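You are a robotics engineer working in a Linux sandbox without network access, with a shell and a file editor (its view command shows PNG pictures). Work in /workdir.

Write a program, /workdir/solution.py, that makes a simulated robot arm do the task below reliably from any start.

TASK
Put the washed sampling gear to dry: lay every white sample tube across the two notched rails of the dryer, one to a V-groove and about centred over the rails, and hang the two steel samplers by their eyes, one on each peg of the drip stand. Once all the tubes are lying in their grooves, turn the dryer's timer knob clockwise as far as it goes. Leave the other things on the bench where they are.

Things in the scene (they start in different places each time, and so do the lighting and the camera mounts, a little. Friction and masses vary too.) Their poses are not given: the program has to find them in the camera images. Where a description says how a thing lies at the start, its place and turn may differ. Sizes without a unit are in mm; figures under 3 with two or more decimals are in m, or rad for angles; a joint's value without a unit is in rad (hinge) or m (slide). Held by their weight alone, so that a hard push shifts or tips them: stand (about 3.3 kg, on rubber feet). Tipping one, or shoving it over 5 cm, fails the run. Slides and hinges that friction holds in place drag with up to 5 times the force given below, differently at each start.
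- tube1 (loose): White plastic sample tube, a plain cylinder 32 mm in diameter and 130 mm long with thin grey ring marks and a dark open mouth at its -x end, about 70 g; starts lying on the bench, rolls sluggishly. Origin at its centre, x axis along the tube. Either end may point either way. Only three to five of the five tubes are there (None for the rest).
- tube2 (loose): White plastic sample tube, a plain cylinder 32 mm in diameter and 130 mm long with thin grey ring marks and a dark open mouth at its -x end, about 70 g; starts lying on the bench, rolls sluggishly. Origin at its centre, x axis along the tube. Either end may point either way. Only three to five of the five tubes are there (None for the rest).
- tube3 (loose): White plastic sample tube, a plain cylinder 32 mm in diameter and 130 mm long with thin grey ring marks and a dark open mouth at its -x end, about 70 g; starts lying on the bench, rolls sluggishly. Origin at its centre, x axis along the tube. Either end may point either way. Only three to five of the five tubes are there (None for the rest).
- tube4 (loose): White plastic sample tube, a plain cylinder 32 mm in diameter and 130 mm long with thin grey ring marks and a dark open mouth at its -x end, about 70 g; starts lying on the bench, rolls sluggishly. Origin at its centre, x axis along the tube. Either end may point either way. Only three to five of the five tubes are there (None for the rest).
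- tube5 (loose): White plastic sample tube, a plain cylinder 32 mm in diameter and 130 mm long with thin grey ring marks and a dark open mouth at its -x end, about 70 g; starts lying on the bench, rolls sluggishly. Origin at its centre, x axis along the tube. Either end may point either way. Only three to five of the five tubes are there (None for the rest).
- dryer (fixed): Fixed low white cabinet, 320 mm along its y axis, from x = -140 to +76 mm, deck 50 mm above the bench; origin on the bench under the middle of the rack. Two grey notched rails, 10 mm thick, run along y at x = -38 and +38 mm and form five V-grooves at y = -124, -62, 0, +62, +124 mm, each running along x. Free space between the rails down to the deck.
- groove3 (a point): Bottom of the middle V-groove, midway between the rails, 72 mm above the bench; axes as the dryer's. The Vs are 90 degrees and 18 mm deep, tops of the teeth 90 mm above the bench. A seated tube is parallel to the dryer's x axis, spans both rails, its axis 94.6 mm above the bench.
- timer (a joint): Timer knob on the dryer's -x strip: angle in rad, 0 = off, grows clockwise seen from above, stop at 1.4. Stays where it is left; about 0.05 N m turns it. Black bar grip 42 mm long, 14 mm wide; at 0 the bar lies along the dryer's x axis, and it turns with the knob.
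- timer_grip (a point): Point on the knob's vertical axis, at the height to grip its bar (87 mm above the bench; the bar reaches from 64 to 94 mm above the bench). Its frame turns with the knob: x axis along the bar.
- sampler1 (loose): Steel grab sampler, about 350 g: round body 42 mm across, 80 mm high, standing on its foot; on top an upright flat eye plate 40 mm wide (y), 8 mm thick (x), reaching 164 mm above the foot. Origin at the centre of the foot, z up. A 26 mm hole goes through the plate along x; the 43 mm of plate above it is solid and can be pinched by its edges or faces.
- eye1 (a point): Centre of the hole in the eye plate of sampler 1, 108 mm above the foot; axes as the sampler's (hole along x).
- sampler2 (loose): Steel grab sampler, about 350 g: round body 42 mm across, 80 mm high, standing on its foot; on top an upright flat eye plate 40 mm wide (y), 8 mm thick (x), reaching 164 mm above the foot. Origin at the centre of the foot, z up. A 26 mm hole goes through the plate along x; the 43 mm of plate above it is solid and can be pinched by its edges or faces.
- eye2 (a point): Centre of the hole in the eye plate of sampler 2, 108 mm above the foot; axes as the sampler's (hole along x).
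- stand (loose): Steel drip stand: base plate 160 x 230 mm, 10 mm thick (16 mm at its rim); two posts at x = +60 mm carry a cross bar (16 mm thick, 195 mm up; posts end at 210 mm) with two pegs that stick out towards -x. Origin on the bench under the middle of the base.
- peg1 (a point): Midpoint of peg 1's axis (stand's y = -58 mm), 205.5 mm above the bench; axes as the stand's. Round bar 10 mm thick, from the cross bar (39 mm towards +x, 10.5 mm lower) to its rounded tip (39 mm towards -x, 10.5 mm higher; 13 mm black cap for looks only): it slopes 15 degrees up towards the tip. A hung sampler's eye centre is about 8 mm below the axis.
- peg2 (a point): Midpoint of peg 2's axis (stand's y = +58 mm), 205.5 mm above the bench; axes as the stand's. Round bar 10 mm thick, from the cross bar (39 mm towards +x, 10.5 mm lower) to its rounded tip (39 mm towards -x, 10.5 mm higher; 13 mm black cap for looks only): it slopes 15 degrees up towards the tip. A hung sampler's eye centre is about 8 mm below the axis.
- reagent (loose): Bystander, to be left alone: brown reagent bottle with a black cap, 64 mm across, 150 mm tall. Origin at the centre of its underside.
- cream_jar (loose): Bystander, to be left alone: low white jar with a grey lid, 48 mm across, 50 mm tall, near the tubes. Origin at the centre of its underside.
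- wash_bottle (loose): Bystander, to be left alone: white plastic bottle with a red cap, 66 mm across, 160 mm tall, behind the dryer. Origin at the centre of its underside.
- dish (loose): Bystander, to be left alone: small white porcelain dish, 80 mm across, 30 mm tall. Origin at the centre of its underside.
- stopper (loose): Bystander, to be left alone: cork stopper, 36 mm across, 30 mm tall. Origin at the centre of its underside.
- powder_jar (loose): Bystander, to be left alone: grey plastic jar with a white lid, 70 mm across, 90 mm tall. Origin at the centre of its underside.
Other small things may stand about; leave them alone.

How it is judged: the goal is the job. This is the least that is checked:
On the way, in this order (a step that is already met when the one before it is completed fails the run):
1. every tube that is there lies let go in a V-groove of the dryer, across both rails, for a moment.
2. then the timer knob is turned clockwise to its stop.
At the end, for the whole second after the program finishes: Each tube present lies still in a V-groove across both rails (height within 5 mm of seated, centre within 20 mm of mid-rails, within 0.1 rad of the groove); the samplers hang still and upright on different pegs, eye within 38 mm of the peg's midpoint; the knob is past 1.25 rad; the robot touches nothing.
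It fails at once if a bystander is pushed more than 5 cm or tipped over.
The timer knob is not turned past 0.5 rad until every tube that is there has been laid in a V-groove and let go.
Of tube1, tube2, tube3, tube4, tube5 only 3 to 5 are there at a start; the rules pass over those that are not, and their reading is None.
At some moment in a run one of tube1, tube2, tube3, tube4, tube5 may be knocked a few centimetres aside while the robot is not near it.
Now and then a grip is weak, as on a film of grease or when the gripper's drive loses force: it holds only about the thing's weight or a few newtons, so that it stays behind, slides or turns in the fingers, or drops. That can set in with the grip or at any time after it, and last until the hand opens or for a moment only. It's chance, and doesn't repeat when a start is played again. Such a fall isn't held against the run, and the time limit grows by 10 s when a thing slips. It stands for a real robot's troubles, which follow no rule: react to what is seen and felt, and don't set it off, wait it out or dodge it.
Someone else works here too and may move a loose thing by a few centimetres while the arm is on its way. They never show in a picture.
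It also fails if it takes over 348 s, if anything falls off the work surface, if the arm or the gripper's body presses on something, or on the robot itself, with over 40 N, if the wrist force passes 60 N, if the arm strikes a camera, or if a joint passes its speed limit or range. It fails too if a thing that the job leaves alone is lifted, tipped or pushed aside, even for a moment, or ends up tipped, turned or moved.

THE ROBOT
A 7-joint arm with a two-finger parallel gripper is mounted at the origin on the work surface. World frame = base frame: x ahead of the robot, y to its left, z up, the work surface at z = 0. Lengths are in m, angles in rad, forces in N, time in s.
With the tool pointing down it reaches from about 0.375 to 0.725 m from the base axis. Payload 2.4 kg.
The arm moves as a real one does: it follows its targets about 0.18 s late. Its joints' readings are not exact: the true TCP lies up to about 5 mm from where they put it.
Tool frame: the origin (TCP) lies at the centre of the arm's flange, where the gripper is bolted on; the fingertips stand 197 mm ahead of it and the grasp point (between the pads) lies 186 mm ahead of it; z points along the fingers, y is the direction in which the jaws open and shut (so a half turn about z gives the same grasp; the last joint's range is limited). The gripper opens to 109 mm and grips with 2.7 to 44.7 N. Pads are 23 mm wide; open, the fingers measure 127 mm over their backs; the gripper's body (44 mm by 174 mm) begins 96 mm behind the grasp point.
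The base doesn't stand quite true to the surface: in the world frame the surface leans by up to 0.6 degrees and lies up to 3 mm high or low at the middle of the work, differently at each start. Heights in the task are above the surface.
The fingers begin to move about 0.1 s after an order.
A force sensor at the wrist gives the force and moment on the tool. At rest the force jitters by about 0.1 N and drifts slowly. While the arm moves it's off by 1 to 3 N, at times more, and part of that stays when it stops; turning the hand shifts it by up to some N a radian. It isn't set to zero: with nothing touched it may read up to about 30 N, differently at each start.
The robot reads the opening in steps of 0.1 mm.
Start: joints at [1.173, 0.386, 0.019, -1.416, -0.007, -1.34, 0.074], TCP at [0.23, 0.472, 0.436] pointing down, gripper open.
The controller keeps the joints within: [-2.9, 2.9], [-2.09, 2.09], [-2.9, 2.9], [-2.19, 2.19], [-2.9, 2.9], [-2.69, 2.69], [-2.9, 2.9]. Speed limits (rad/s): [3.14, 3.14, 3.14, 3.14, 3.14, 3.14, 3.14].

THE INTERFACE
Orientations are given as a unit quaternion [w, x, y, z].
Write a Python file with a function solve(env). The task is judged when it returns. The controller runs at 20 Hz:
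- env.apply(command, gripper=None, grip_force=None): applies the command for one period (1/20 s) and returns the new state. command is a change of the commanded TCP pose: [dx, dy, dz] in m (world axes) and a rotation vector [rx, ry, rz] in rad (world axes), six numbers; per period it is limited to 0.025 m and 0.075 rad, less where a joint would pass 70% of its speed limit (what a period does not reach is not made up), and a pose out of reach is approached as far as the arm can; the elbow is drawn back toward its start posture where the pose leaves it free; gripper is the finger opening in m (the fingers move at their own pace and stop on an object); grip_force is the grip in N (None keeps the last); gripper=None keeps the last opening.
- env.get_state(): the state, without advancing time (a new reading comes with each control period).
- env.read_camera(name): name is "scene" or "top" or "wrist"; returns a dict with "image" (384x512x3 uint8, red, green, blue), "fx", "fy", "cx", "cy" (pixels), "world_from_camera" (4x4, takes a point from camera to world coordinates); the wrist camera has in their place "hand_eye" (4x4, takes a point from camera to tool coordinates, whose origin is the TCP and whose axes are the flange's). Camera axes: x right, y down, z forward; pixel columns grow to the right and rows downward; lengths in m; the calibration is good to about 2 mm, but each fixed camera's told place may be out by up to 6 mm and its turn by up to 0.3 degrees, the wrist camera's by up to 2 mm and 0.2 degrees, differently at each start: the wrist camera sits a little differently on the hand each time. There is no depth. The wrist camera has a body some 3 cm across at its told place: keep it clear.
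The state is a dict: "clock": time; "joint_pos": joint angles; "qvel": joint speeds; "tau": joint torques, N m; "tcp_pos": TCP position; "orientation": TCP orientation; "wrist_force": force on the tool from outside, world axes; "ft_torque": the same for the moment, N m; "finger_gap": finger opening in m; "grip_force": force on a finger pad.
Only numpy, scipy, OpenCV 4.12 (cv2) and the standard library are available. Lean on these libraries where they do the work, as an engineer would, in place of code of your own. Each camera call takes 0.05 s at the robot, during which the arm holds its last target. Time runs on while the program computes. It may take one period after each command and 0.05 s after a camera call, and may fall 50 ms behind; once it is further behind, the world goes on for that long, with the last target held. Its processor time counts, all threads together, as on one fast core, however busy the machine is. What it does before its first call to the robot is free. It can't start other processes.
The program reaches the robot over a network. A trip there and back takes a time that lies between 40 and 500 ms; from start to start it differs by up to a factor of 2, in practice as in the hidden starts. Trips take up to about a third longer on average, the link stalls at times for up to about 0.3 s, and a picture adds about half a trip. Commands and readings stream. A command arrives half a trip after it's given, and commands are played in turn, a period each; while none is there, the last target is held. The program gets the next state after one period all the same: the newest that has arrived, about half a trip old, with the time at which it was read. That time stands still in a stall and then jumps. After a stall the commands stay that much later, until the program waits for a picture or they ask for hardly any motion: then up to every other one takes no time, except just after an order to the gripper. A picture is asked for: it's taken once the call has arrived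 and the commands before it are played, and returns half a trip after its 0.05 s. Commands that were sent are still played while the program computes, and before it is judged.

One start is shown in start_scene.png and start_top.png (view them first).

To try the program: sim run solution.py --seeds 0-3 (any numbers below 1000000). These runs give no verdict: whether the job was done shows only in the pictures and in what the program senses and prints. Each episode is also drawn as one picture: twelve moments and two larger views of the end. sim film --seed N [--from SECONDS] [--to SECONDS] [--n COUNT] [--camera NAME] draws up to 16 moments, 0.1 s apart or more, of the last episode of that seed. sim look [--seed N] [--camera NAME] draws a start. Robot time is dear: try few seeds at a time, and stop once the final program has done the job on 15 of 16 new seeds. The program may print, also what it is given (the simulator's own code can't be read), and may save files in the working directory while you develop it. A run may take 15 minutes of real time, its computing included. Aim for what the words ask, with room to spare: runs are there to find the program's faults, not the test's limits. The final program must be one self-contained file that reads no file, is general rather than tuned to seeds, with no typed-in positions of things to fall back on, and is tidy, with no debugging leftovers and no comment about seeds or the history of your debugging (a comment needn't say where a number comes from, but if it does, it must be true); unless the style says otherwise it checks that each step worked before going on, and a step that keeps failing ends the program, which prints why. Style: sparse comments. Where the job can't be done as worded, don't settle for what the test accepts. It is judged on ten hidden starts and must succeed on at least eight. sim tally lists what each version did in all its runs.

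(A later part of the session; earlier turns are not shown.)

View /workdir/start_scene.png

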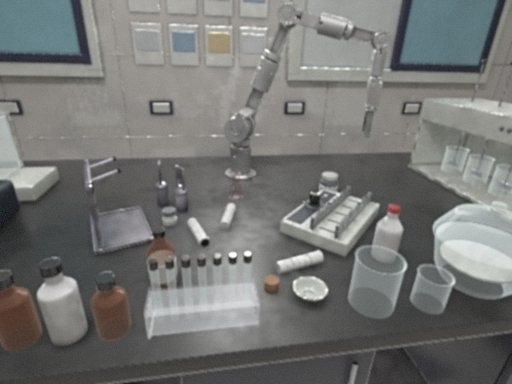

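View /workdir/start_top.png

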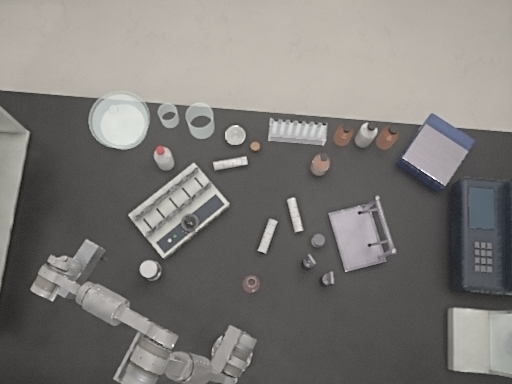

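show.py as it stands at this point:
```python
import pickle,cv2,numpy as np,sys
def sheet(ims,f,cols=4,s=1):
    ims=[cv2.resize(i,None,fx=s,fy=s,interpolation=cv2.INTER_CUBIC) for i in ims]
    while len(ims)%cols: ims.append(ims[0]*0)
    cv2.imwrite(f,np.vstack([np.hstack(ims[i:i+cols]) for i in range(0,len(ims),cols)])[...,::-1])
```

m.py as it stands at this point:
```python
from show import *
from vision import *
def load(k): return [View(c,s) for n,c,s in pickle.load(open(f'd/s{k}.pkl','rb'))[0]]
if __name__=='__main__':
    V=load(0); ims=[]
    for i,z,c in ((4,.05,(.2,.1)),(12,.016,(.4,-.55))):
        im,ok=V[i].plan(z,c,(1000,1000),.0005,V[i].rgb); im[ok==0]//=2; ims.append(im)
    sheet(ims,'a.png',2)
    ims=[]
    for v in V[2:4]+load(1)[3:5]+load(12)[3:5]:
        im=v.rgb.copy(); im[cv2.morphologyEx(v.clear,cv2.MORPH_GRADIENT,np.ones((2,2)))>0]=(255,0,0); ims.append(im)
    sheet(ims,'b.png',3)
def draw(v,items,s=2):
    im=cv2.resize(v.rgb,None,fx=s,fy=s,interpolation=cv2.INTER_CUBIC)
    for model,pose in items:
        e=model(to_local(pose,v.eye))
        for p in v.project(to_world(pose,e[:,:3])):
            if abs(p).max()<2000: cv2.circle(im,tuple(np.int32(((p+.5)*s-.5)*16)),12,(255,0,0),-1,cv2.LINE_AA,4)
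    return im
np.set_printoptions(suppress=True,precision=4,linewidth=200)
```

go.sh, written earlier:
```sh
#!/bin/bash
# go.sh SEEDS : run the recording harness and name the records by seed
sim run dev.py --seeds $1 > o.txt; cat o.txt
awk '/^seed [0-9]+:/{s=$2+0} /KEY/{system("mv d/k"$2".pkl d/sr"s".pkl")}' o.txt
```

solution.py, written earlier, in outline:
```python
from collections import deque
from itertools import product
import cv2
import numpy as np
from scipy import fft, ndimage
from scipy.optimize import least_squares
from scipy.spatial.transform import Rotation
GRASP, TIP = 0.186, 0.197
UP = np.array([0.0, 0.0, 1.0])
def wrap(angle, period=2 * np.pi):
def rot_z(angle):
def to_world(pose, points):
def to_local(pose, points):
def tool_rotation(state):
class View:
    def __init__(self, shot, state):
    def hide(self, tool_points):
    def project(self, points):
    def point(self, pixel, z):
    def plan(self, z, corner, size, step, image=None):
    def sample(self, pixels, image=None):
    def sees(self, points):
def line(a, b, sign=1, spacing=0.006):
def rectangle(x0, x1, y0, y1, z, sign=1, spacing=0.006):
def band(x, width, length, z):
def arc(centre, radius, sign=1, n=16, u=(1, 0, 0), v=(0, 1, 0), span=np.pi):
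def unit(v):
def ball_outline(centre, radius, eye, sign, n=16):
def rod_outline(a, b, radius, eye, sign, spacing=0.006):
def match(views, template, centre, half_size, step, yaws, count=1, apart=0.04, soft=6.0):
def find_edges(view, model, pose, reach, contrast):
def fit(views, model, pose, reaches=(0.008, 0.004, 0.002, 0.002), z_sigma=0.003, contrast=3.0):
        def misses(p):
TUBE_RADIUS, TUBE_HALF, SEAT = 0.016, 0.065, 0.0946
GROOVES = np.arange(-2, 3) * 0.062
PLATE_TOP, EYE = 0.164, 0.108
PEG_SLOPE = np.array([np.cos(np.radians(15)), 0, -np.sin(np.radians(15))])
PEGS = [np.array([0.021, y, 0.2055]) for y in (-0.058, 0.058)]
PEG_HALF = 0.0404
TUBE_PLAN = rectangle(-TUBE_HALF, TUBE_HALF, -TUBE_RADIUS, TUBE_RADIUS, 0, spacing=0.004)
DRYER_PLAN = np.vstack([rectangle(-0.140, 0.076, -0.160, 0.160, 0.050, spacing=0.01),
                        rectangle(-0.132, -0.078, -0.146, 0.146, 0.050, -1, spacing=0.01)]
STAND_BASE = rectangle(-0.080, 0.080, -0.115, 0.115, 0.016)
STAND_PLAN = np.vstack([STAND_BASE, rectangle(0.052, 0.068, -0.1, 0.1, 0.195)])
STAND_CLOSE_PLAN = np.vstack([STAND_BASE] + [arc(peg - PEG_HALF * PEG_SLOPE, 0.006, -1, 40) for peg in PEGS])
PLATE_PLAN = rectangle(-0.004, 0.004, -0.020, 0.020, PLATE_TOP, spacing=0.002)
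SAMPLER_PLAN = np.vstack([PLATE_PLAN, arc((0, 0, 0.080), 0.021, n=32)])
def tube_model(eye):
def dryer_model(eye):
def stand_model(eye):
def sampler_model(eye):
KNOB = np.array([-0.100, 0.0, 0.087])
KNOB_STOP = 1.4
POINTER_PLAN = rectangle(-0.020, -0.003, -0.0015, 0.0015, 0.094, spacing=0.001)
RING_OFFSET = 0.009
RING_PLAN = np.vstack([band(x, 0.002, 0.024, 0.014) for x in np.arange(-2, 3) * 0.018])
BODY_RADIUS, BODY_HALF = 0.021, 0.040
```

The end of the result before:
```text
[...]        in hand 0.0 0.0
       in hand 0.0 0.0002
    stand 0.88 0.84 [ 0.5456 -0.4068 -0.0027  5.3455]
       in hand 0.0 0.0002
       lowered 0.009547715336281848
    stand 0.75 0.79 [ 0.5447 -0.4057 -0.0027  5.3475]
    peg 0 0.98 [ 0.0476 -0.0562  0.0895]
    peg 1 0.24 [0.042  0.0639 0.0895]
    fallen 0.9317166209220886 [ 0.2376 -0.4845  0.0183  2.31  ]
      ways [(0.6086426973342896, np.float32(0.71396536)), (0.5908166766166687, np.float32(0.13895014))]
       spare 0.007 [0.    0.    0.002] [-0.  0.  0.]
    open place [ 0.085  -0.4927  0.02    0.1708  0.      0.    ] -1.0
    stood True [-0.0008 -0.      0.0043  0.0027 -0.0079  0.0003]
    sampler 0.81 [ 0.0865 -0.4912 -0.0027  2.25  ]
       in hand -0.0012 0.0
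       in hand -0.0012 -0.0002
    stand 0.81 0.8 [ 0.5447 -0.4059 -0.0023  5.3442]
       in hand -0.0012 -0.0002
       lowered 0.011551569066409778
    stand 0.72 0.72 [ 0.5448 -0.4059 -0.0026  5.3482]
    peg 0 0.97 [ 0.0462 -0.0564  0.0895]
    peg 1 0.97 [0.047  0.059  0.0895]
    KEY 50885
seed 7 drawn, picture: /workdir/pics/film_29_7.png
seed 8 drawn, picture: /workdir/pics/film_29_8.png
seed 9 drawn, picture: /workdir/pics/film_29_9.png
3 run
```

```bash
cd /workdir; cat > hook.py <<'E'
_step=Arm.step
MODE={'n':0,'grips':0,'job':None,'held':False,'done':set()}
def step(self,pose,**g):
    j=MODE['job']; held=bool(self.held_gap and .028<self.held_gap<0.036)
    if held and not MODE['held']: MODE['grips']+=1; MODE['n']=0
    MODE['held']=held
    if held and not g and j:
        x,y,_=to_local(j.dryer,pose[:3]); k=len(j.vacated)
        trig={1:x>-.06 and x<.07 and y>-.11, 3:on_dryer(j.dryer,pose,-.01)}.get(k) and k not in MODE['done']
        if trig: MODE['done'].add(k); MODE['n']=1; print('DROP',x,y,pose); g=dict(gripper=0.04)
        elif MODE['n']:
            MODE['n']+=1
            if MODE['n']==6: g=dict(gripper=0.0)
    _step(self,pose,**g)
Arm.step=step
_seat=Job.seat_tube
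def seat(self,tube,index):
    if not MODE.get('off') and len(self.vacated)>=2 and len(self.vacated)!=3:
        MODE['off']=1; tube=np.r_[to_world(tube,(0.016,0,0)),tube[3]]
    _seat(self,tube,index)
Job.seat_tube=seat
def run(self):
    MODE['job']=self
    self.locate_dryer(); self.find_samplers()
    self.persist("laying the tubes", self.tubes_done, self.next_tube, self.take_stock_of_tubes,4)
Job.run=run
E
./go.sh 13-14 | grep -v -e "^    cand" -e "^    peg"; ./go.sh 18 | grep -v -e "^    cand" -e "^    peg"
```

```text
seed 13: ran (110.18 s, 2.41 s of it while the program computed)
  peaks (forces smoothed over 0.04 s; joint_speed as a share of its limit): {'wrist_N': 13.66, 'joint_speed': 0.49}; upsets: ['tube1 was moved 32 mm at 5.4 s', 'tube1 knocked at 50.0 s']
  printed:
    bench [(0.97, array([0.47, 0.  ])), (0.97, array([ 0.69, -0.  ])), (0.97, array([ 0.45, -0.13])), (0.97, array([ 0.66, -0.14]))]
    dryer 0.83 0.94 [ 0.5468  0.2764 -0.0043  0.7452]
    stand 0.8 0.89 [ 0.4476 -0.4515 -0.0022  4.5641]
    places [0.87, 0.84, 0.65, 0.63] [array([ 0.416, -0.284]), array([ 0.33, -0.33])]
    tube 0.89 0.88 0.88 [0.4574 0.0003 0.0129 2.9295]
       spare 0.007 [0.    0.    0.002] [-0.  0.  0.]
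    DROP -0.05608740686352199 0.0654250265987242 [0.4612 0.2864 0.13   0.5346 0.     0.    ]
    laying the tubes: it slipped out of the fingers; trying again
    bench [(0.98, array([ 0.43, -0.16])), (0.97, array([ 0.69, -0.  ])), (0.97, array([ 0.66, -0.14]))]
    tube 0.92 1.0 0.88 [ 0.6764 -0.0088  0.0128  1.0865]
       spare 0.007 [0.    0.    0.002] [-0.  0.  0.]
       seat True [ 0.001  -0.0009  0.0026]
    bench [(0.98, array([ 0.43, -0.16])), (0.97, array([ 0.66, -0.14])), (0.9, array([0.48, 0.29]))]
    tube 0.94 1.0 0.88 [ 0.6446 -0.1416  0.0133  2.8394]
       spare 0.007 [0.    0.    0.002] [-0.  0.  0.]
    The grip feels weak; gripping again
    DROP -0.09942705845464399 -0.14254717039576473 [0.5704 0.1042 0.154  0.2533 0.     0.    ]
    laying the tubes: it slipped out of the fingers; trying again
    bench [(0.93, array([0.62, 0.13])), (0.93, array([0.52, 0.09]))]
    rack 0.85 [-0.0156  0.1165  0.0946] 4
       seat False [ 0.0002 -0.0003 -0.0001]
    bench [(0.93, array([0.62, 0.13])), (0.93, array([0.52, 0.09]))]
    rack 0.86 [0.0002 0.1209 0.0947] 4
    tube 0.77 0.72 0.15 [ 0.6227  0.1186  0.0124 -0.0254]
    tube 0.68 0.89 0.04 [0.5488 0.2    0.0125 2.3108]
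    laying the tubes: the wrist camera does not find the tube; trying again
    bench [(0.93, array([0.62, 0.13])), (0.93, array([0.52, 0.09]))]
    rack 0.88 [0.0002 0.1209 0.0947] 4
    tube 0.78 0.7 0.14 [ 0.6227  0.1187  0.0124 -0.0267]
    tube 0.68 0.88 0.03 [0.5534 0.195  0.0125 2.3129]
    laying the tubes: the wrist camera does not find the tube; trying again
    bench [(0.93, array([0.62, 0.13])), (0.93, array([0.52, 0.09]))]
    rack 0.88 [0.0002 0.1209 0.0947] 4
    tube 0.78 0.71 0.14 [ 0.6227  0.1187  0.0124 -0.027 ]
    tube 0.69 0.84 0.03 [0.554  0.1943 0.0125 2.3107]
    Stopped: laying the tubes keeps failing: the wrist camera does not find the tube
    KEY 27039
seed 14: ran (155.18 s, 2.47 s of it while the program computed)
  peaks (forces smoothed over 0.04 s; joint_speed as a share of its limit): {'wrist_N': 17.46, 'joint_speed': 0.63}; upsets: ['tube4 knocked at 49.7 s']
  printed:
    bench [(0.97, array([ 0.52, -0.08])), (0.97, array([ 0.6 , -0.26])), (0.97, array([0.7 , 0.03])), (0.97, array([ 0.48, -0.23])), (0.97, array([ 0.63, -0.05]))]
    dryer 0.82 0.95 [ 0.5431  0.2614 -0.0072  0.8658]
    stand 0.81 0.92 [ 0.4608 -0.4284 -0.0013  4.5693]
    places [0.89, 0.83, 0.63, 0.61] [array([ 0.366, -0.24 ]), array([ 0.402, -0.17 ])]
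    tube 0.9 0.88 0.89 [0.6988 0.0198 0.0114 1.7279]
       spare 0.007 [0.    0.    0.002] [0. 0. 0.]
    DROP -0.045989217949964634 -0.09700436107033437 [0.5871 0.1635 0.13   1.343  0.     0.    ]
    laying the tubes: it slipped out of the fingers; trying again
    bench [(0.97, array([ 0.52, -0.08])), (0.97, array([ 0.6 , -0.26])), (0.97, array([ 0.48, -0.23])), (0.97, array([ 0.63, -0.05])), (0.93, array([0.52, 0.14]))]
    tube 0.9 1.0 0.89 [ 0.6256 -0.0569  0.0125  1.9163]
       spare 0.007 [0.    0.    0.002] [0. 0. 0.]
       seat False [0.0006 0.     0.0018]
    bench [(0.97, array([ 0.52, -0.08])), (0.97, array([ 0.6 , -0.26])), (0.97, array([ 0.48, -0.23])), (0.93, array([0.52, 0.14]))]
    tube 0.92 1.0 0.87 [ 0.5116 -0.0846  0.013   1.9594]
       spare 0.007 [0.    0.    0.002] [0. 0. 0.]
    DROP -0.12544633589911475 -0.054003764481595454 [0.5029 0.1309 0.154  1.3495 0.     0.    ]
    laying the tubes: it slipped out of the fingers; trying again
    bench [(0.98, array([ 0.66, -0.08])), (0.98, array([ 0.56, -0.24])), (0.97, array([ 0.3 , -0.04])), (0.97, array([ 0.45, -0.22]))]
    rack 0.86 [-0.0153  0.1232  0.0947] 4
       seat False [ 0.0002  0.     -0.    ]
    bench [(0.98, array([ 0.66, -0.08])), (0.98, array([ 0.56, -0.24])), (0.97, array([ 0.3 , -0.04])), (0.97, array([ 0.45, -0.22]))]
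    rack 0.84 [0.0004 0.1186 0.0946] 4
    tube 0.9 1.0 0.87 [ 0.6602 -0.0879  0.0128  1.026 ]
       spare 0.007 [0.    0.    0.002] [-0.  0.  0.]
       seat True [ 0.0011 -0.0006  0.005 ]
    bench [(0.98, array([ 0.56, -0.24])), (0.97, array([ 0.3 , -0.04])), (0.97, array([ 0.45, -0.22]))]
    tube 0.93 1.0 0.86 [ 0.297  -0.0438  0.0128  2.2799]
       spare 0.0053435630171271495 [-0.035  -0.      0.0045] [0.   0.35 0.  ]
       seat True [0.0001 0.     0.0016]
    bench [(0.98, array([ 0.56, -0.24])), (0.97, array([ 0.45, -0.22]))]
    tube 0.94 1.0 0.82 [ 0.4499 -0.2204  0.0147  1.1525]
       spare -0.0010321366435180057 [0.03   0.     0.0062] [ 0.  -0.6  0. ]
    laying the tubes: the arm cannot reach its goal; trying again
    bench [(0.98, array([ 0.56, -0.24])), (0.91, array([0.61, 0.24])), (0.91, array([0.56, 0.28])), (0.9, array([0.52, 0.32]))]
    rack 0.85 [0.0004 0.1235 0.0947] 4
    rack 0.83 [ 0.0007 -0.0021  0.0946] 2
    rack 0.82 [0.0005 0.0583 0.0946] 3
    rack 0.79 [-0.0078 -0.0632  0.0947] 1
    tube 0.92 1.0 0.87 [ 0.5527 -0.2461  0.0147  2.2073]
       spare 0.007 [0.    0.    0.002] [-0.  0.  0.]
       seat True [0.0015 0.0003 0.0055]
    bench [(0.9, array([0.52, 0.32]))]
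    bench [(0.93, array([0.61, 0.23])), (0.91, array([0.56, 0.28])), (0.9, array([0.52, 0.32]))]
    rack 0.85 [0.0003 0.1234 0.0947] 4
    rack 0.84 [ 0.0012 -0.1235  0.0947] 0
    rack 0.83 [0.0006 0.0026 0.0946] 2
    rack 0.83 [0.0005 0.063  0.0947] 3
    rack 0.81 [-0.008  -0.0584  0.0946] 1
    KEY 72337
seed 13 drawn, picture: /workdir/pics/film_31_13.png
seed 14 drawn, picture: /workdir/pics/film_31_14.png
2 run
seed 18: ran (122.27 s, 2.2 s of it while the program computed)
  peaks (forces smoothed over 0.04 s; joint_speed as a share of its limit): {'wrist_N': 6.1, 'joint_speed': 0.39}; upsets: ['tube3 knocked at 8.0 s', 'tube1 was moved 35 mm at 14.0 s']
  printed:
    bench [(0.98, array([ 0.56, -0.06])), (0.97, array([0.6 , 0.03])), (0.97, array([ 0.51, -0.28]))]
    dryer 0.86 0.93 [ 0.4951  0.2811 -0.0027  0.7244]
    stand 0.83 0.93 [ 0.4408 -0.4521 -0.0008  4.6794]
    places [0.84, 0.8, 0.72, 0.63] [array([ 0.37 , -0.232]), array([ 0.398, -0.318])]
    tube 0.9 0.88 0.82 [0.6218 0.041  0.0142 0.3131]
       spare 0.007 [0.    0.    0.002] [-0.  0.  0.]
    DROP -0.03717222756446954 -0.09856662902279095 [0.5326 0.1826 0.13   0.4883 0.     0.    ]
    laying the tubes: it slipped out of the fingers; trying again
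    bench [(0.97, array([ 0.51, -0.28])), (0.96, array([ 0.56, -0.18]))]
    rack 0.78 [-0.027  -0.0618  0.0947] 1
       seat False [-0.0002 -0.0002 -0.0002]
    bench [(0.97, array([ 0.51, -0.28])), (0.96, array([ 0.56, -0.18]))]
    rack 0.85 [-0.0002 -0.0573  0.0946] 1
    tube 0.9 0.96 0.91 [ 0.553  -0.1843  0.015   0.0158]
       spare 0.007 [ 0.04  -0.     0.002] [-0.  0.  0.]
    The grip feels weak; gripping again
       seat False [0.0008 0.0006 0.0007]
    bench [(0.97, array([ 0.51, -0.28]))]
    tube 0.93 1.0 0.87 [ 0.5035 -0.2744  0.0152  2.5469]
       spare 0.007 [0.    0.    0.002] [0. 0. 0.]
    DROP -0.12783510368769527 -0.1090091639278486 [0.4716 0.1147 0.154  0.2579 0.     0.    ]
    laying the tubes: it slipped out of the fingers; trying again
    bench [(0.97, array([0.29, 0.09]))]
    rack 0.86 [-0.0148  0.1173  0.0946] 4
    rack 0.84 [-0.0002 -0.0587  0.0946] 1
       seat False [-0.0002 -0.0002 -0.    ]
    bench [(0.97, array([0.29, 0.09]))]
    rack 0.86 [-0.0003  0.1232  0.0947] 4
    rack 0.85 [-0.0001 -0.0587  0.0946] 1
    tube 0.79 0.98 0.68 [0.2838 0.0878 0.0141 2.8362]
       spare 0.007 [0.     0.     0.0062] [ 0.  -0.6  0. ]
       seat False [0.0008 0.0001 0.0006]
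    bench []
    bench []
    rack 0.88 [0.0012 0.059  0.0946] 3
    rack 0.85 [-0.0003  0.1232  0.0946] 4
    rack 0.84 [-0.0003 -0.0573  0.0946] 1
    KEY 15303
seed 18 drawn, picture: /workdir/pics/film_32_18.png
1 run
```

```bash
cd /workdir; python3 -c "
from show import *
from solution import *
np.set_printoptions(suppress=True,precision=3,linewidth=200)
ims=[]
for k in (13,14):
    p,l=pickle.load(open(f'd/sr{k}.pkl','rb'))
    print([(n[0],round(s['clock'])) for n,c,s in p])
    T=[i for i,x in enumerate(p) if x[0]=='top'][1:]
    sel=[T[0],T[0]+1,T[2],T[2]+1,T[-1]+1,T[-1]+2] if k==13 else [T[0],T[0]+1,T[-3]-1,T[-3],T[-3]+1,-1]
    for i in sel: ims+=[p[i][1]['image'] if p[i][0]=='wrist' else cv2.resize(p[i][1]['image'][110:302,110:366],None,fx=2,fy=2,interpolation=cv2.INTER_CUBIC)]
sheet(ims,'a.png',4)
t=p[T[-3]][2]['clock']
for c,k,s in l[::6]:
    if t-17<s['clock']<t-3: print(round(s['clock'],1),s['tcp_pos'],s['joint_pos'],s['wrist_force'].round(),s['finger_gap'].__round__(3),c.round(3))
"
```

View /workdir/a.png

```text
[('t', 0), ('w', 4), ('w', 8), ('w', 11), ('w', 13), ('w', 16), ('t', 30), ('w', 33), ('w', 36), ('t', 48), ('w', 52), ('t', 65), ('w', 68), ('t', 81), ('w', 84), ('w', 87), ('t', 91), ('w', 95), ('w', 98), ('t', 102), ('w', 105), ('w', 109)]
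[('t', 0), ('w', 3), ('w', 7), ('w', 10), ('w', 11), ('w', 15), ('t', 29), ('w', 31), ('w', 34), ('t', 45), ('w', 49), ('t', 61), ('w', 64), ('t', 75), ('w', 78), ('w', 81), ('t', 92), ('w', 96), ('t', 109), ('w', 112), ('t', 130), ('w', 133), ('w', 136), ('t', 149), ('t', 151), ('w', 154)]
113.1 [ 0.429 -0.271  0.387] [-0.437  0.4   -0.082 -1.547  0.034 -1.201 -1.715] [ 7.  6. -4.] 0.047 [ 0.002  0.005 -0.    -0.015  0.006 -0.001]
113.4 [ 0.434 -0.262  0.392] [-0.404  0.392 -0.082 -1.549 -0.009 -1.198 -1.66 ] [ 8.  6. -4.] 0.046 [ 0.006  0.015 -0.002 -0.046  0.019 -0.003]
113.7 [ 0.464 -0.193  0.387] [-0.169  0.403 -0.122 -1.59  -0.228 -1.193 -1.36 ] [ 8.  5. -3.] 0.046 [ 0.004  0.009 -0.003 -0.031  0.014 -0.002]
114.0 [ 0.494 -0.12   0.369] [ 0.056  0.478 -0.157 -1.592 -0.42  -1.274 -1.084] [ 8.  6. -3.] 0.046 [ 0.  0. -0.  0.  0.  0.]
114.3 [ 0.504 -0.097  0.36 ] [ 0.124  0.519 -0.171 -1.582 -0.478 -1.316 -1.001] [ 7.  5. -3.] 0.046 [ 0.     0.    -0.015  0.     0.     0.   ]
114.6 [ 0.506 -0.098  0.316] [ 0.127  0.571 -0.177 -1.636 -0.487 -1.225 -0.948] [ 8.  5. -2.] 0.046 [ 0.    0.   -0.01  0.    0.    0.  ]
114.9 [ 0.506 -0.098  0.235] [ 0.127  0.684 -0.182 -1.718 -0.505 -1.055 -0.855] [ 7.  5. -4.] 0.046 [0. 0. 0. 0. 0. 0.]
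115.2 [ 0.505 -0.098  0.215] [ 0.129  0.714 -0.186 -1.734 -0.51  -1.014 -0.833] [ 7.  5. -3.] 0.046 [0. 0. 0. 0. 0. 0.]
115.5 [ 0.505 -0.097  0.214] [ 0.133  0.716 -0.188 -1.735 -0.51  -1.011 -0.833] [ 7.  5. -3.] 0.046 [0. 0. 0. 0. 0. 0.]
115.8 [ 0.505 -0.097  0.214] [ 0.134  0.718 -0.19  -1.735 -0.508 -1.009 -0.834] [ 7.  5. -3.] 0.046 [-0.     0.    -0.002  0.     0.     0.   ]
116.1 [ 0.505 -0.097  0.206] [ 0.136  0.731 -0.192 -1.74  -0.508 -0.994 -0.826] [ 7.  5. -2.] 0.046 [-0.     0.    -0.002  0.     0.     0.   ]
116.4 [ 0.505 -0.097  0.196] [ 0.137  0.748 -0.194 -1.745 -0.51  -0.973 -0.816] [ 8.  5. -3.] 0.046 [-0.     0.    -0.002  0.     0.     0.   ]
116.7 [ 0.505 -0.097  0.186] [ 0.139  0.764 -0.197 -1.75  -0.513 -0.954 -0.806] [ 7.  5. -3.] 0.046 [-0.     0.    -0.002  0.     0.     0.   ]
117.0 [ 0.505 -0.097  0.177] [ 0.14   0.782 -0.199 -1.754 -0.515 -0.935 -0.796] [ 7.  5. -3.] 0.046 [0. 0. 0. 0. 0. 0.]
117.3 [ 0.505 -0.097  0.174] [ 0.142  0.787 -0.201 -1.755 -0.515 -0.93  -0.794] [ 8.  5. -3.] 0.046 [0. 0. 0. 0. 0. 0.]
117.6 [ 0.505 -0.097  0.174] [ 0.143  0.787 -0.203 -1.755 -0.513 -0.929 -0.795] [ 7.  5. -3.] 0.043 [0. 0. 0. 0. 0. 0.]
117.9 [ 0.504 -0.097  0.174] [ 0.144  0.788 -0.204 -1.755 -0.512 -0.929 -0.796] [ 7.  5. -3.] 0.032 [0. 0. 0. 0. 0. 0.]
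118.2 [ 0.504 -0.097  0.174] [ 0.144  0.788 -0.205 -1.755 -0.511 -0.928 -0.798] [ 8.  5. -2.] 0.032 [0.    0.    0.002 0.    0.    0.   ]
118.5 [ 0.504 -0.097  0.175] [ 0.145  0.786 -0.206 -1.754 -0.507 -0.934 -0.805] [ 7.  5. -5.] 0.032 [0.    0.    0.014 0.    0.    0.   ]
118.8 [ 0.505 -0.097  0.231] [ 0.145  0.696 -0.206 -1.719 -0.491 -1.044 -0.867] [ 8.  5. -4.] 0.032 [0.    0.    0.014 0.    0.    0.   ]
119.1 [ 0.505 -0.097  0.314] [ 0.145  0.581 -0.202 -1.635 -0.475 -1.219 -0.961] [ 9.  6. -3.] 0.032 [0. 0. 0. 0. 0. 0.]
119.4 [ 0.505 -0.096  0.351] [ 0.144  0.536 -0.198 -1.587 -0.47  -1.301 -1.002] [ 7.  5. -4.] 0.032 [ 0.003  0.011  0.     0.     0.    -0.008]
119.7 [ 0.514 -0.068  0.356] [ 0.181  0.546 -0.182 -1.548 -0.448 -1.361 -0.952] [ 6.  4. -4.] 0.032 [ 0.004  0.014 -0.     0.    -0.    -0.01 ]
120.0 [0.537 0.006 0.357] [ 0.274  0.601 -0.144 -1.437 -0.391 -1.49  -0.828] [ 9.  4. -3.] 0.032 [ 0.004  0.014  0.    -0.     0.    -0.01 ]
120.3 [0.563 0.088 0.357] [ 0.36   0.682 -0.101 -1.273 -0.332 -1.64  -0.696] [ 7.  5. -4.] 0.032 [ 0.004  0.014 -0.     0.     0.    -0.01 ]
120.4 [0.573 0.12  0.357] [ 0.388  0.72  -0.083 -1.195 -0.311 -1.701 -0.646] [ 7.  5. -4.] 0.032 [ 0.004  0.013  0.     0.    -0.    -0.01 ]
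120.9 [0.604 0.22  0.358] [ 0.466  0.875 -0.019 -0.871 -0.261 -1.928 -0.494] [ 7.  4. -4.] 0.032 [ 0.     0.001 -0.    -0.     0.    -0.001]
121.2 [0.621 0.286 0.356] [ 0.513  1.016  0.041 -0.57  -0.259 -2.113 -0.407] [ 8.  6. -3.] 0.032 [ 0.005  0.002 -0.008  0.     0.     0.   ]
121.5 [0.627 0.3   0.353] [ 0.521  1.066  0.063 -0.467 -0.272 -2.172 -0.39 ] [ 7.  5. -3.] 0.032 [ 0.005  0.002 -0.008  0.     0.     0.   ]
121.8 [0.655 0.313 0.307] [ 0.515  1.241  0.17  -0.197 -0.401 -2.265 -0.423] [ 8.  4. -3.] 0.032 [0. 0. 0. 0. 0. 0.]
122.1 [0.667 0.314 0.27 ] [ 0.459  1.277  0.666 -0.175 -0.855 -2.303 -0.39 ] [ 7.  5. -5.] 0.032 [0. 0. 0. 0. 0. 0.]
122.4 [0.667 0.314 0.27 ] [ 0.436  1.263  0.763 -0.215 -0.929 -2.3   -0.364] [ 7.  5. -4.] 0.032 [0. 0. 0. 0. 0. 0.]
122.7 [0.667 0.315 0.272] [ 0.434  1.257  0.773 -0.224 -0.936 -2.299 -0.359] [ 7.  5. -4.] 0.032 [0. 0. 0. 0. 0. 0.]
123.0 [0.667 0.316 0.273] [ 0.431  1.256  0.797 -0.225 -0.96  -2.301 -0.359] [ 7.  5. -4.] 0.032 [ 0.001  0.001 -0.001  0.    -0.001  0.001]
123.3 [0.668 0.322 0.27 ] [ 0.385  1.271  1.195 -0.242 -1.342 -2.345 -0.359] [ 7.  6. -4.] 0.032 [0. 0. 0. 0. 0. 0.]
123.6 [0.67  0.319 0.269] [ 0.367  1.277  1.277 -0.253 -1.419 -2.354 -0.353] [ 7.  5. -4.] 0.032 [0. 0. 0. 0. 0. 0.]
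123.9 [0.67  0.32  0.266] [ 0.366  1.28   1.283 -0.253 -1.423 -2.355 -0.353] [ 7.  6. -4.] 0.032 [0. 0. 0. 0. 0. 0.]
124.2 [0.67  0.32  0.266] [ 0.366  1.281  1.284 -0.253 -1.423 -2.355 -0.353] [ 7.  6. -4.] 0.032 [0. 0. 0. 0. 0. 0.]
124.5 [0.671 0.322 0.264] [ 0.35   1.301  1.479 -0.253 -1.626 -2.379 -0.371] [ 7.  5. -4.] 0.032 [0. 0. 0. 0. 0. 0.]
124.8 [0.671 0.321 0.265] [ 0.345  1.304  1.514 -0.253 -1.663 -2.383 -0.374] [ 7.  5. -4.] 0.032 [0. 0. 0. 0. 0. 0.]
125.1 [0.671 0.321 0.265] [ 0.345  1.304  1.517 -0.253 -1.665 -2.384 -0.375] [ 7.  5. -3.] 0.04 [0. 0. 0. 0. 0. 0.]
125.4 [0.671 0.321 0.265] [ 0.345  1.304  1.517 -0.253 -1.665 -2.384 -0.375] [ 7.  6. -3.] 0.05 [-0.003 -0.002  0.005  0.     0.     0.   ]
125.7 [0.665 0.323 0.271] [ 0.279  1.273  1.469 -0.431 -1.478 -2.384 -0.223] [ 7.  6. -3.] 0.05 [-0.004 -0.002  0.007  0.     0.     0.   ]
126.0 [0.644 0.306 0.31 ] [ 0.173  1.159  1.369 -0.677 -1.172 -2.364 -0.027] [ 7.  5. -2.] 0.05 [0. 0. 0. 0. 0. 0.]
126.3 [0.636 0.301 0.32 ] [ 0.181  1.097  1.211 -0.716 -1.01  -2.312 -0.022] [ 7.  5. -3.] 0.05 [0. 0. 0. 0. 0. 0.]
126.6 [0.636 0.301 0.32 ] [ 0.218  1.072  1.071 -0.697 -0.919 -2.27  -0.062] [ 7.  6. -3.] 0.05 [-0.001  0.     0.     0.001 -0.001  0.001]
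126.9 [0.634 0.302 0.321] [ 0.256  1.05   0.938 -0.685 -0.828 -2.228 -0.095] [ 7.  5. -3.] 0.05 [-0.013  0.006  0.004  0.014 -0.011  0.007]
```

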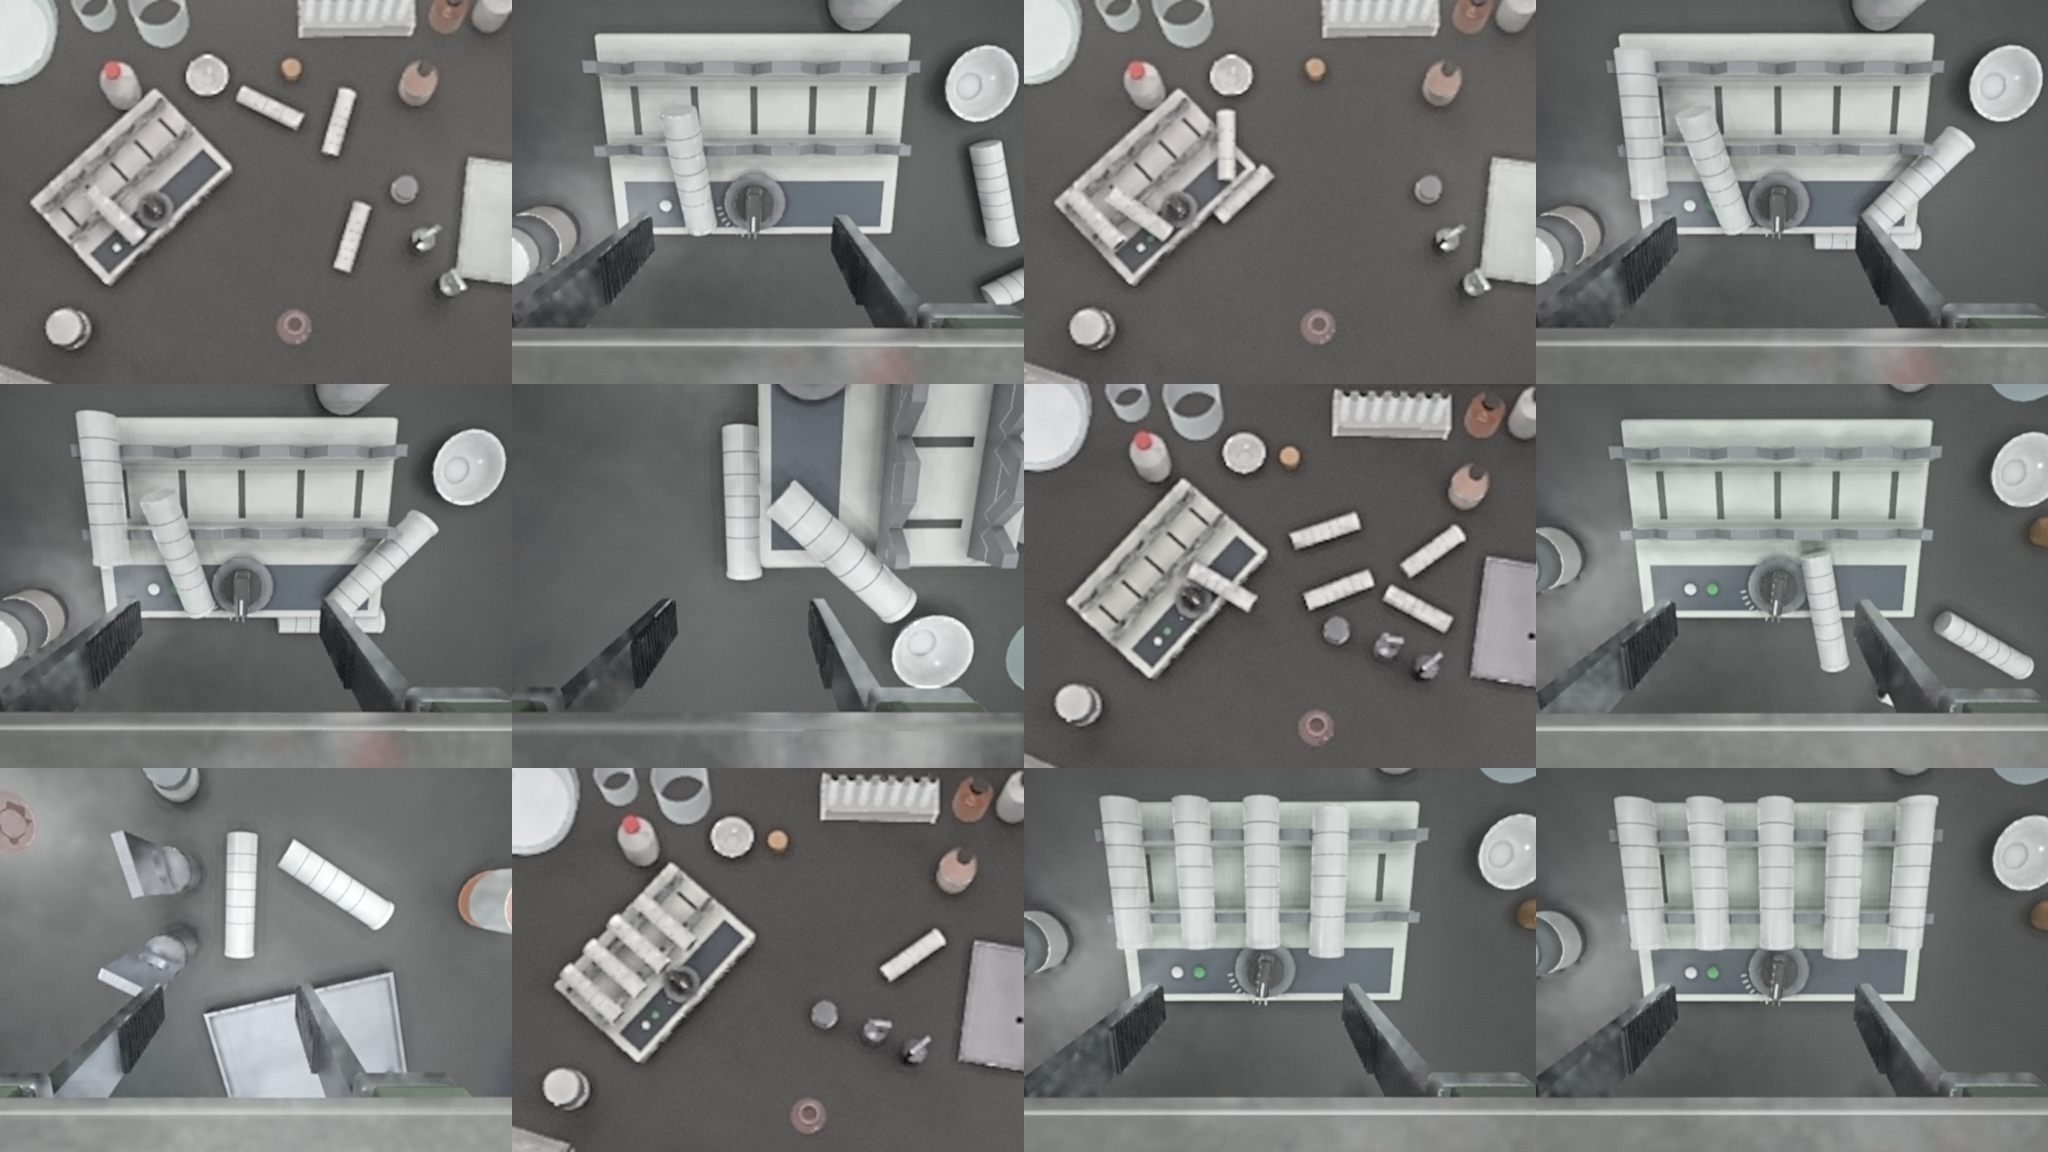

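```bash
cd /workdir; cat > t13.py <<'E'
from m import *
from solution import *
import time
def ring_plan(tilt):
    return np.vstack([band(x*np.cos(tilt)-.014*np.sin(tilt),.002,.024,.014*np.cos(tilt)+x*np.sin(tilt)) for x in np.arange(-2,3)*.018])
for k,d,ts in ((13,[0.5468,0.2764,-0.0043,0.7452],(33,68,109)),(14,[0.5431,0.2614,-0.0072,0.8658],(31,154))):
    p=pickle.load(open(f'd/sr{k}.pkl','rb'))[0]; d=np.array(d)
    for t in ts:
        v=View(*min(p,key=lambda x:abs(x[2]['clock']-t))[1:]); t0=time.time()
        f=[x for z in STRAY_HEIGHTS for x in match([v],RING_PLAN,np.r_[to_world(d,(-.04,0,0))[:2],z],.2,.001,turns(np.pi,.1),8,.012,3) if x[0]>.3]
        print(k,t,time.time()-t0)
        for s,q in distinct(f)[:7]:
            best=max(((*match([v],ring_plan(tl),np.r_[v.point(v.project(q[:3]),z)[:2],z],.012,.001,turns(.1,.05,q[3]),soft=3)[0],tl) for tl in (-.4,-.2,0,.2,.4) for z in STRAY_HEIGHTS),key=lambda x:x[0])
            print('   ',round(s,2),to_local(d,q[:3]),round(wrap(q[3]-d[3],np.pi),2),'|',round(best[0],2),to_local(d,best[1][:3]),best[2])
E
python3 t13.py
```

```text
13 33 2.6316916942596436
    0.56 [-0.047   0.0677  0.0608] 0.15 | 0.65 [-0.0594  0.0637  0.0743] 0.2
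    0.4 [-0.0735  0.005   0.1283] 1.45 | 0.49 [-0.0733  0.0022  0.1283] -0.2
    0.38 [-0.0994 -0.001   0.0473] 1.35 | 0.5 [-0.0751  0.0025  0.1283] -0.2
    0.36 [ 0.0244 -0.2118  0.0743] -0.99 | 0.37 [ 0.0244 -0.2118  0.0743] 0
    0.31 [-0.0826  0.1278  0.0338] -1.49 | 0.38 [-0.0977  0.1348  0.0203] 0.2
    0.31 [-0.0889 -0.227   0.0743] -1.19 | 0.32 [-0.091  -0.2278  0.0743] 0
    0.31 [-0.0358 -0.2461  0.0743] -1.19 | 0.31 [-0.042  -0.2485  0.0743] 0
13 68 1.5085029602050781
    0.87 [-0.0066  0.1188  0.1013] -0.05 | 0.88 [-0.0066  0.1188  0.1013] 0
    0.75 [-0.0784 -0.136   0.0743] -0.75 | 0.75 [-0.0784 -0.136   0.0743] 0
    0.56 [-0.063   0.0621  0.0608] 0.35 | 0.74 [-0.0593  0.0618  0.0743] 0.2
    0.39 [-0.0798 -0.0122  0.1283] 1.45 | 0.43 [-0.0755 -0.0149  0.1283] -0.2
    0.31 [-0.1083  0.0793  0.0338] 0.05 | 0.43 [-0.0957  0.0843  0.0743] 0.4
    0.31 [ 0.0418 -0.0986  0.0338] -0.05 | 0.33 [ 0.0468 -0.1005  0.0338] 0.4
13 109 2.839721918106079
    0.85 [-0.1555 -0.1016  0.0203] 1.55 | 0.85 [-0.1555 -0.1016  0.0203] 0
    0.64 [-0.0832 -0.1397  0.0743] -0.75 | 0.7 [-0.0774 -0.1431  0.0608] 0.2
    0.47 [-0.0334 -0.0946  0.1148] -0.05 | 0.47 [-0.0333 -0.096   0.1148] 0
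    0.31 [-0.0333 -0.0606  0.1148] 0.05 | 0.33 [-0.0227 -0.0552  0.1013] 0.2
14 31 1.7400767803192139
    0.62 [-0.1144 -0.0515  0.0772] 0.23 | 0.69 [-0.1266 -0.0545  0.0502] -0.2
    0.32 [-0.103   0.0015  0.0367] 1.33 | 0.36 [-0.0981 -0.0044  0.0637] -0.4
    0.32 [0.0234 0.0999 0.1177] 0.03 | 0.32 [0.0234 0.0999 0.1177] 0
    0.31 [-0.062   0.0706  0.1177] 0.03 | 0.31 [-0.062   0.0706  0.1177] 0
14 154 1.8516700267791748
    0.75 [0.009  0.001  0.1042] 0.03 | 0.81 [ 0.0067 -0.0009  0.1042] -0.2
    0.75 [-0.0078 -0.1196  0.1042] 0.03 | 0.84 [-0.0054 -0.1163  0.1042] 0.2
    0.74 [0.0092 0.118  0.0907] -0.07 | 0.82 [0.0111 0.1169 0.1042] 0.2
    0.73 [0.0088 0.0599 0.1042] 0.03 | 0.81 [0.0065 0.058  0.1042] -0.2
    0.71 [ 0.0007 -0.0586  0.1042] 0.03 | 0.8 [-0.0015 -0.0591  0.1042] -0.2
    0.38 [-0.0588  0.0221  0.1312] 0.03 | 0.38 [-0.0588  0.0221  0.1312] 0
    0.34 [-0.0093 -0.033   0.0772] 0.03 | 0.39 [-0.0107 -0.0466  0.1177] 0.4
```

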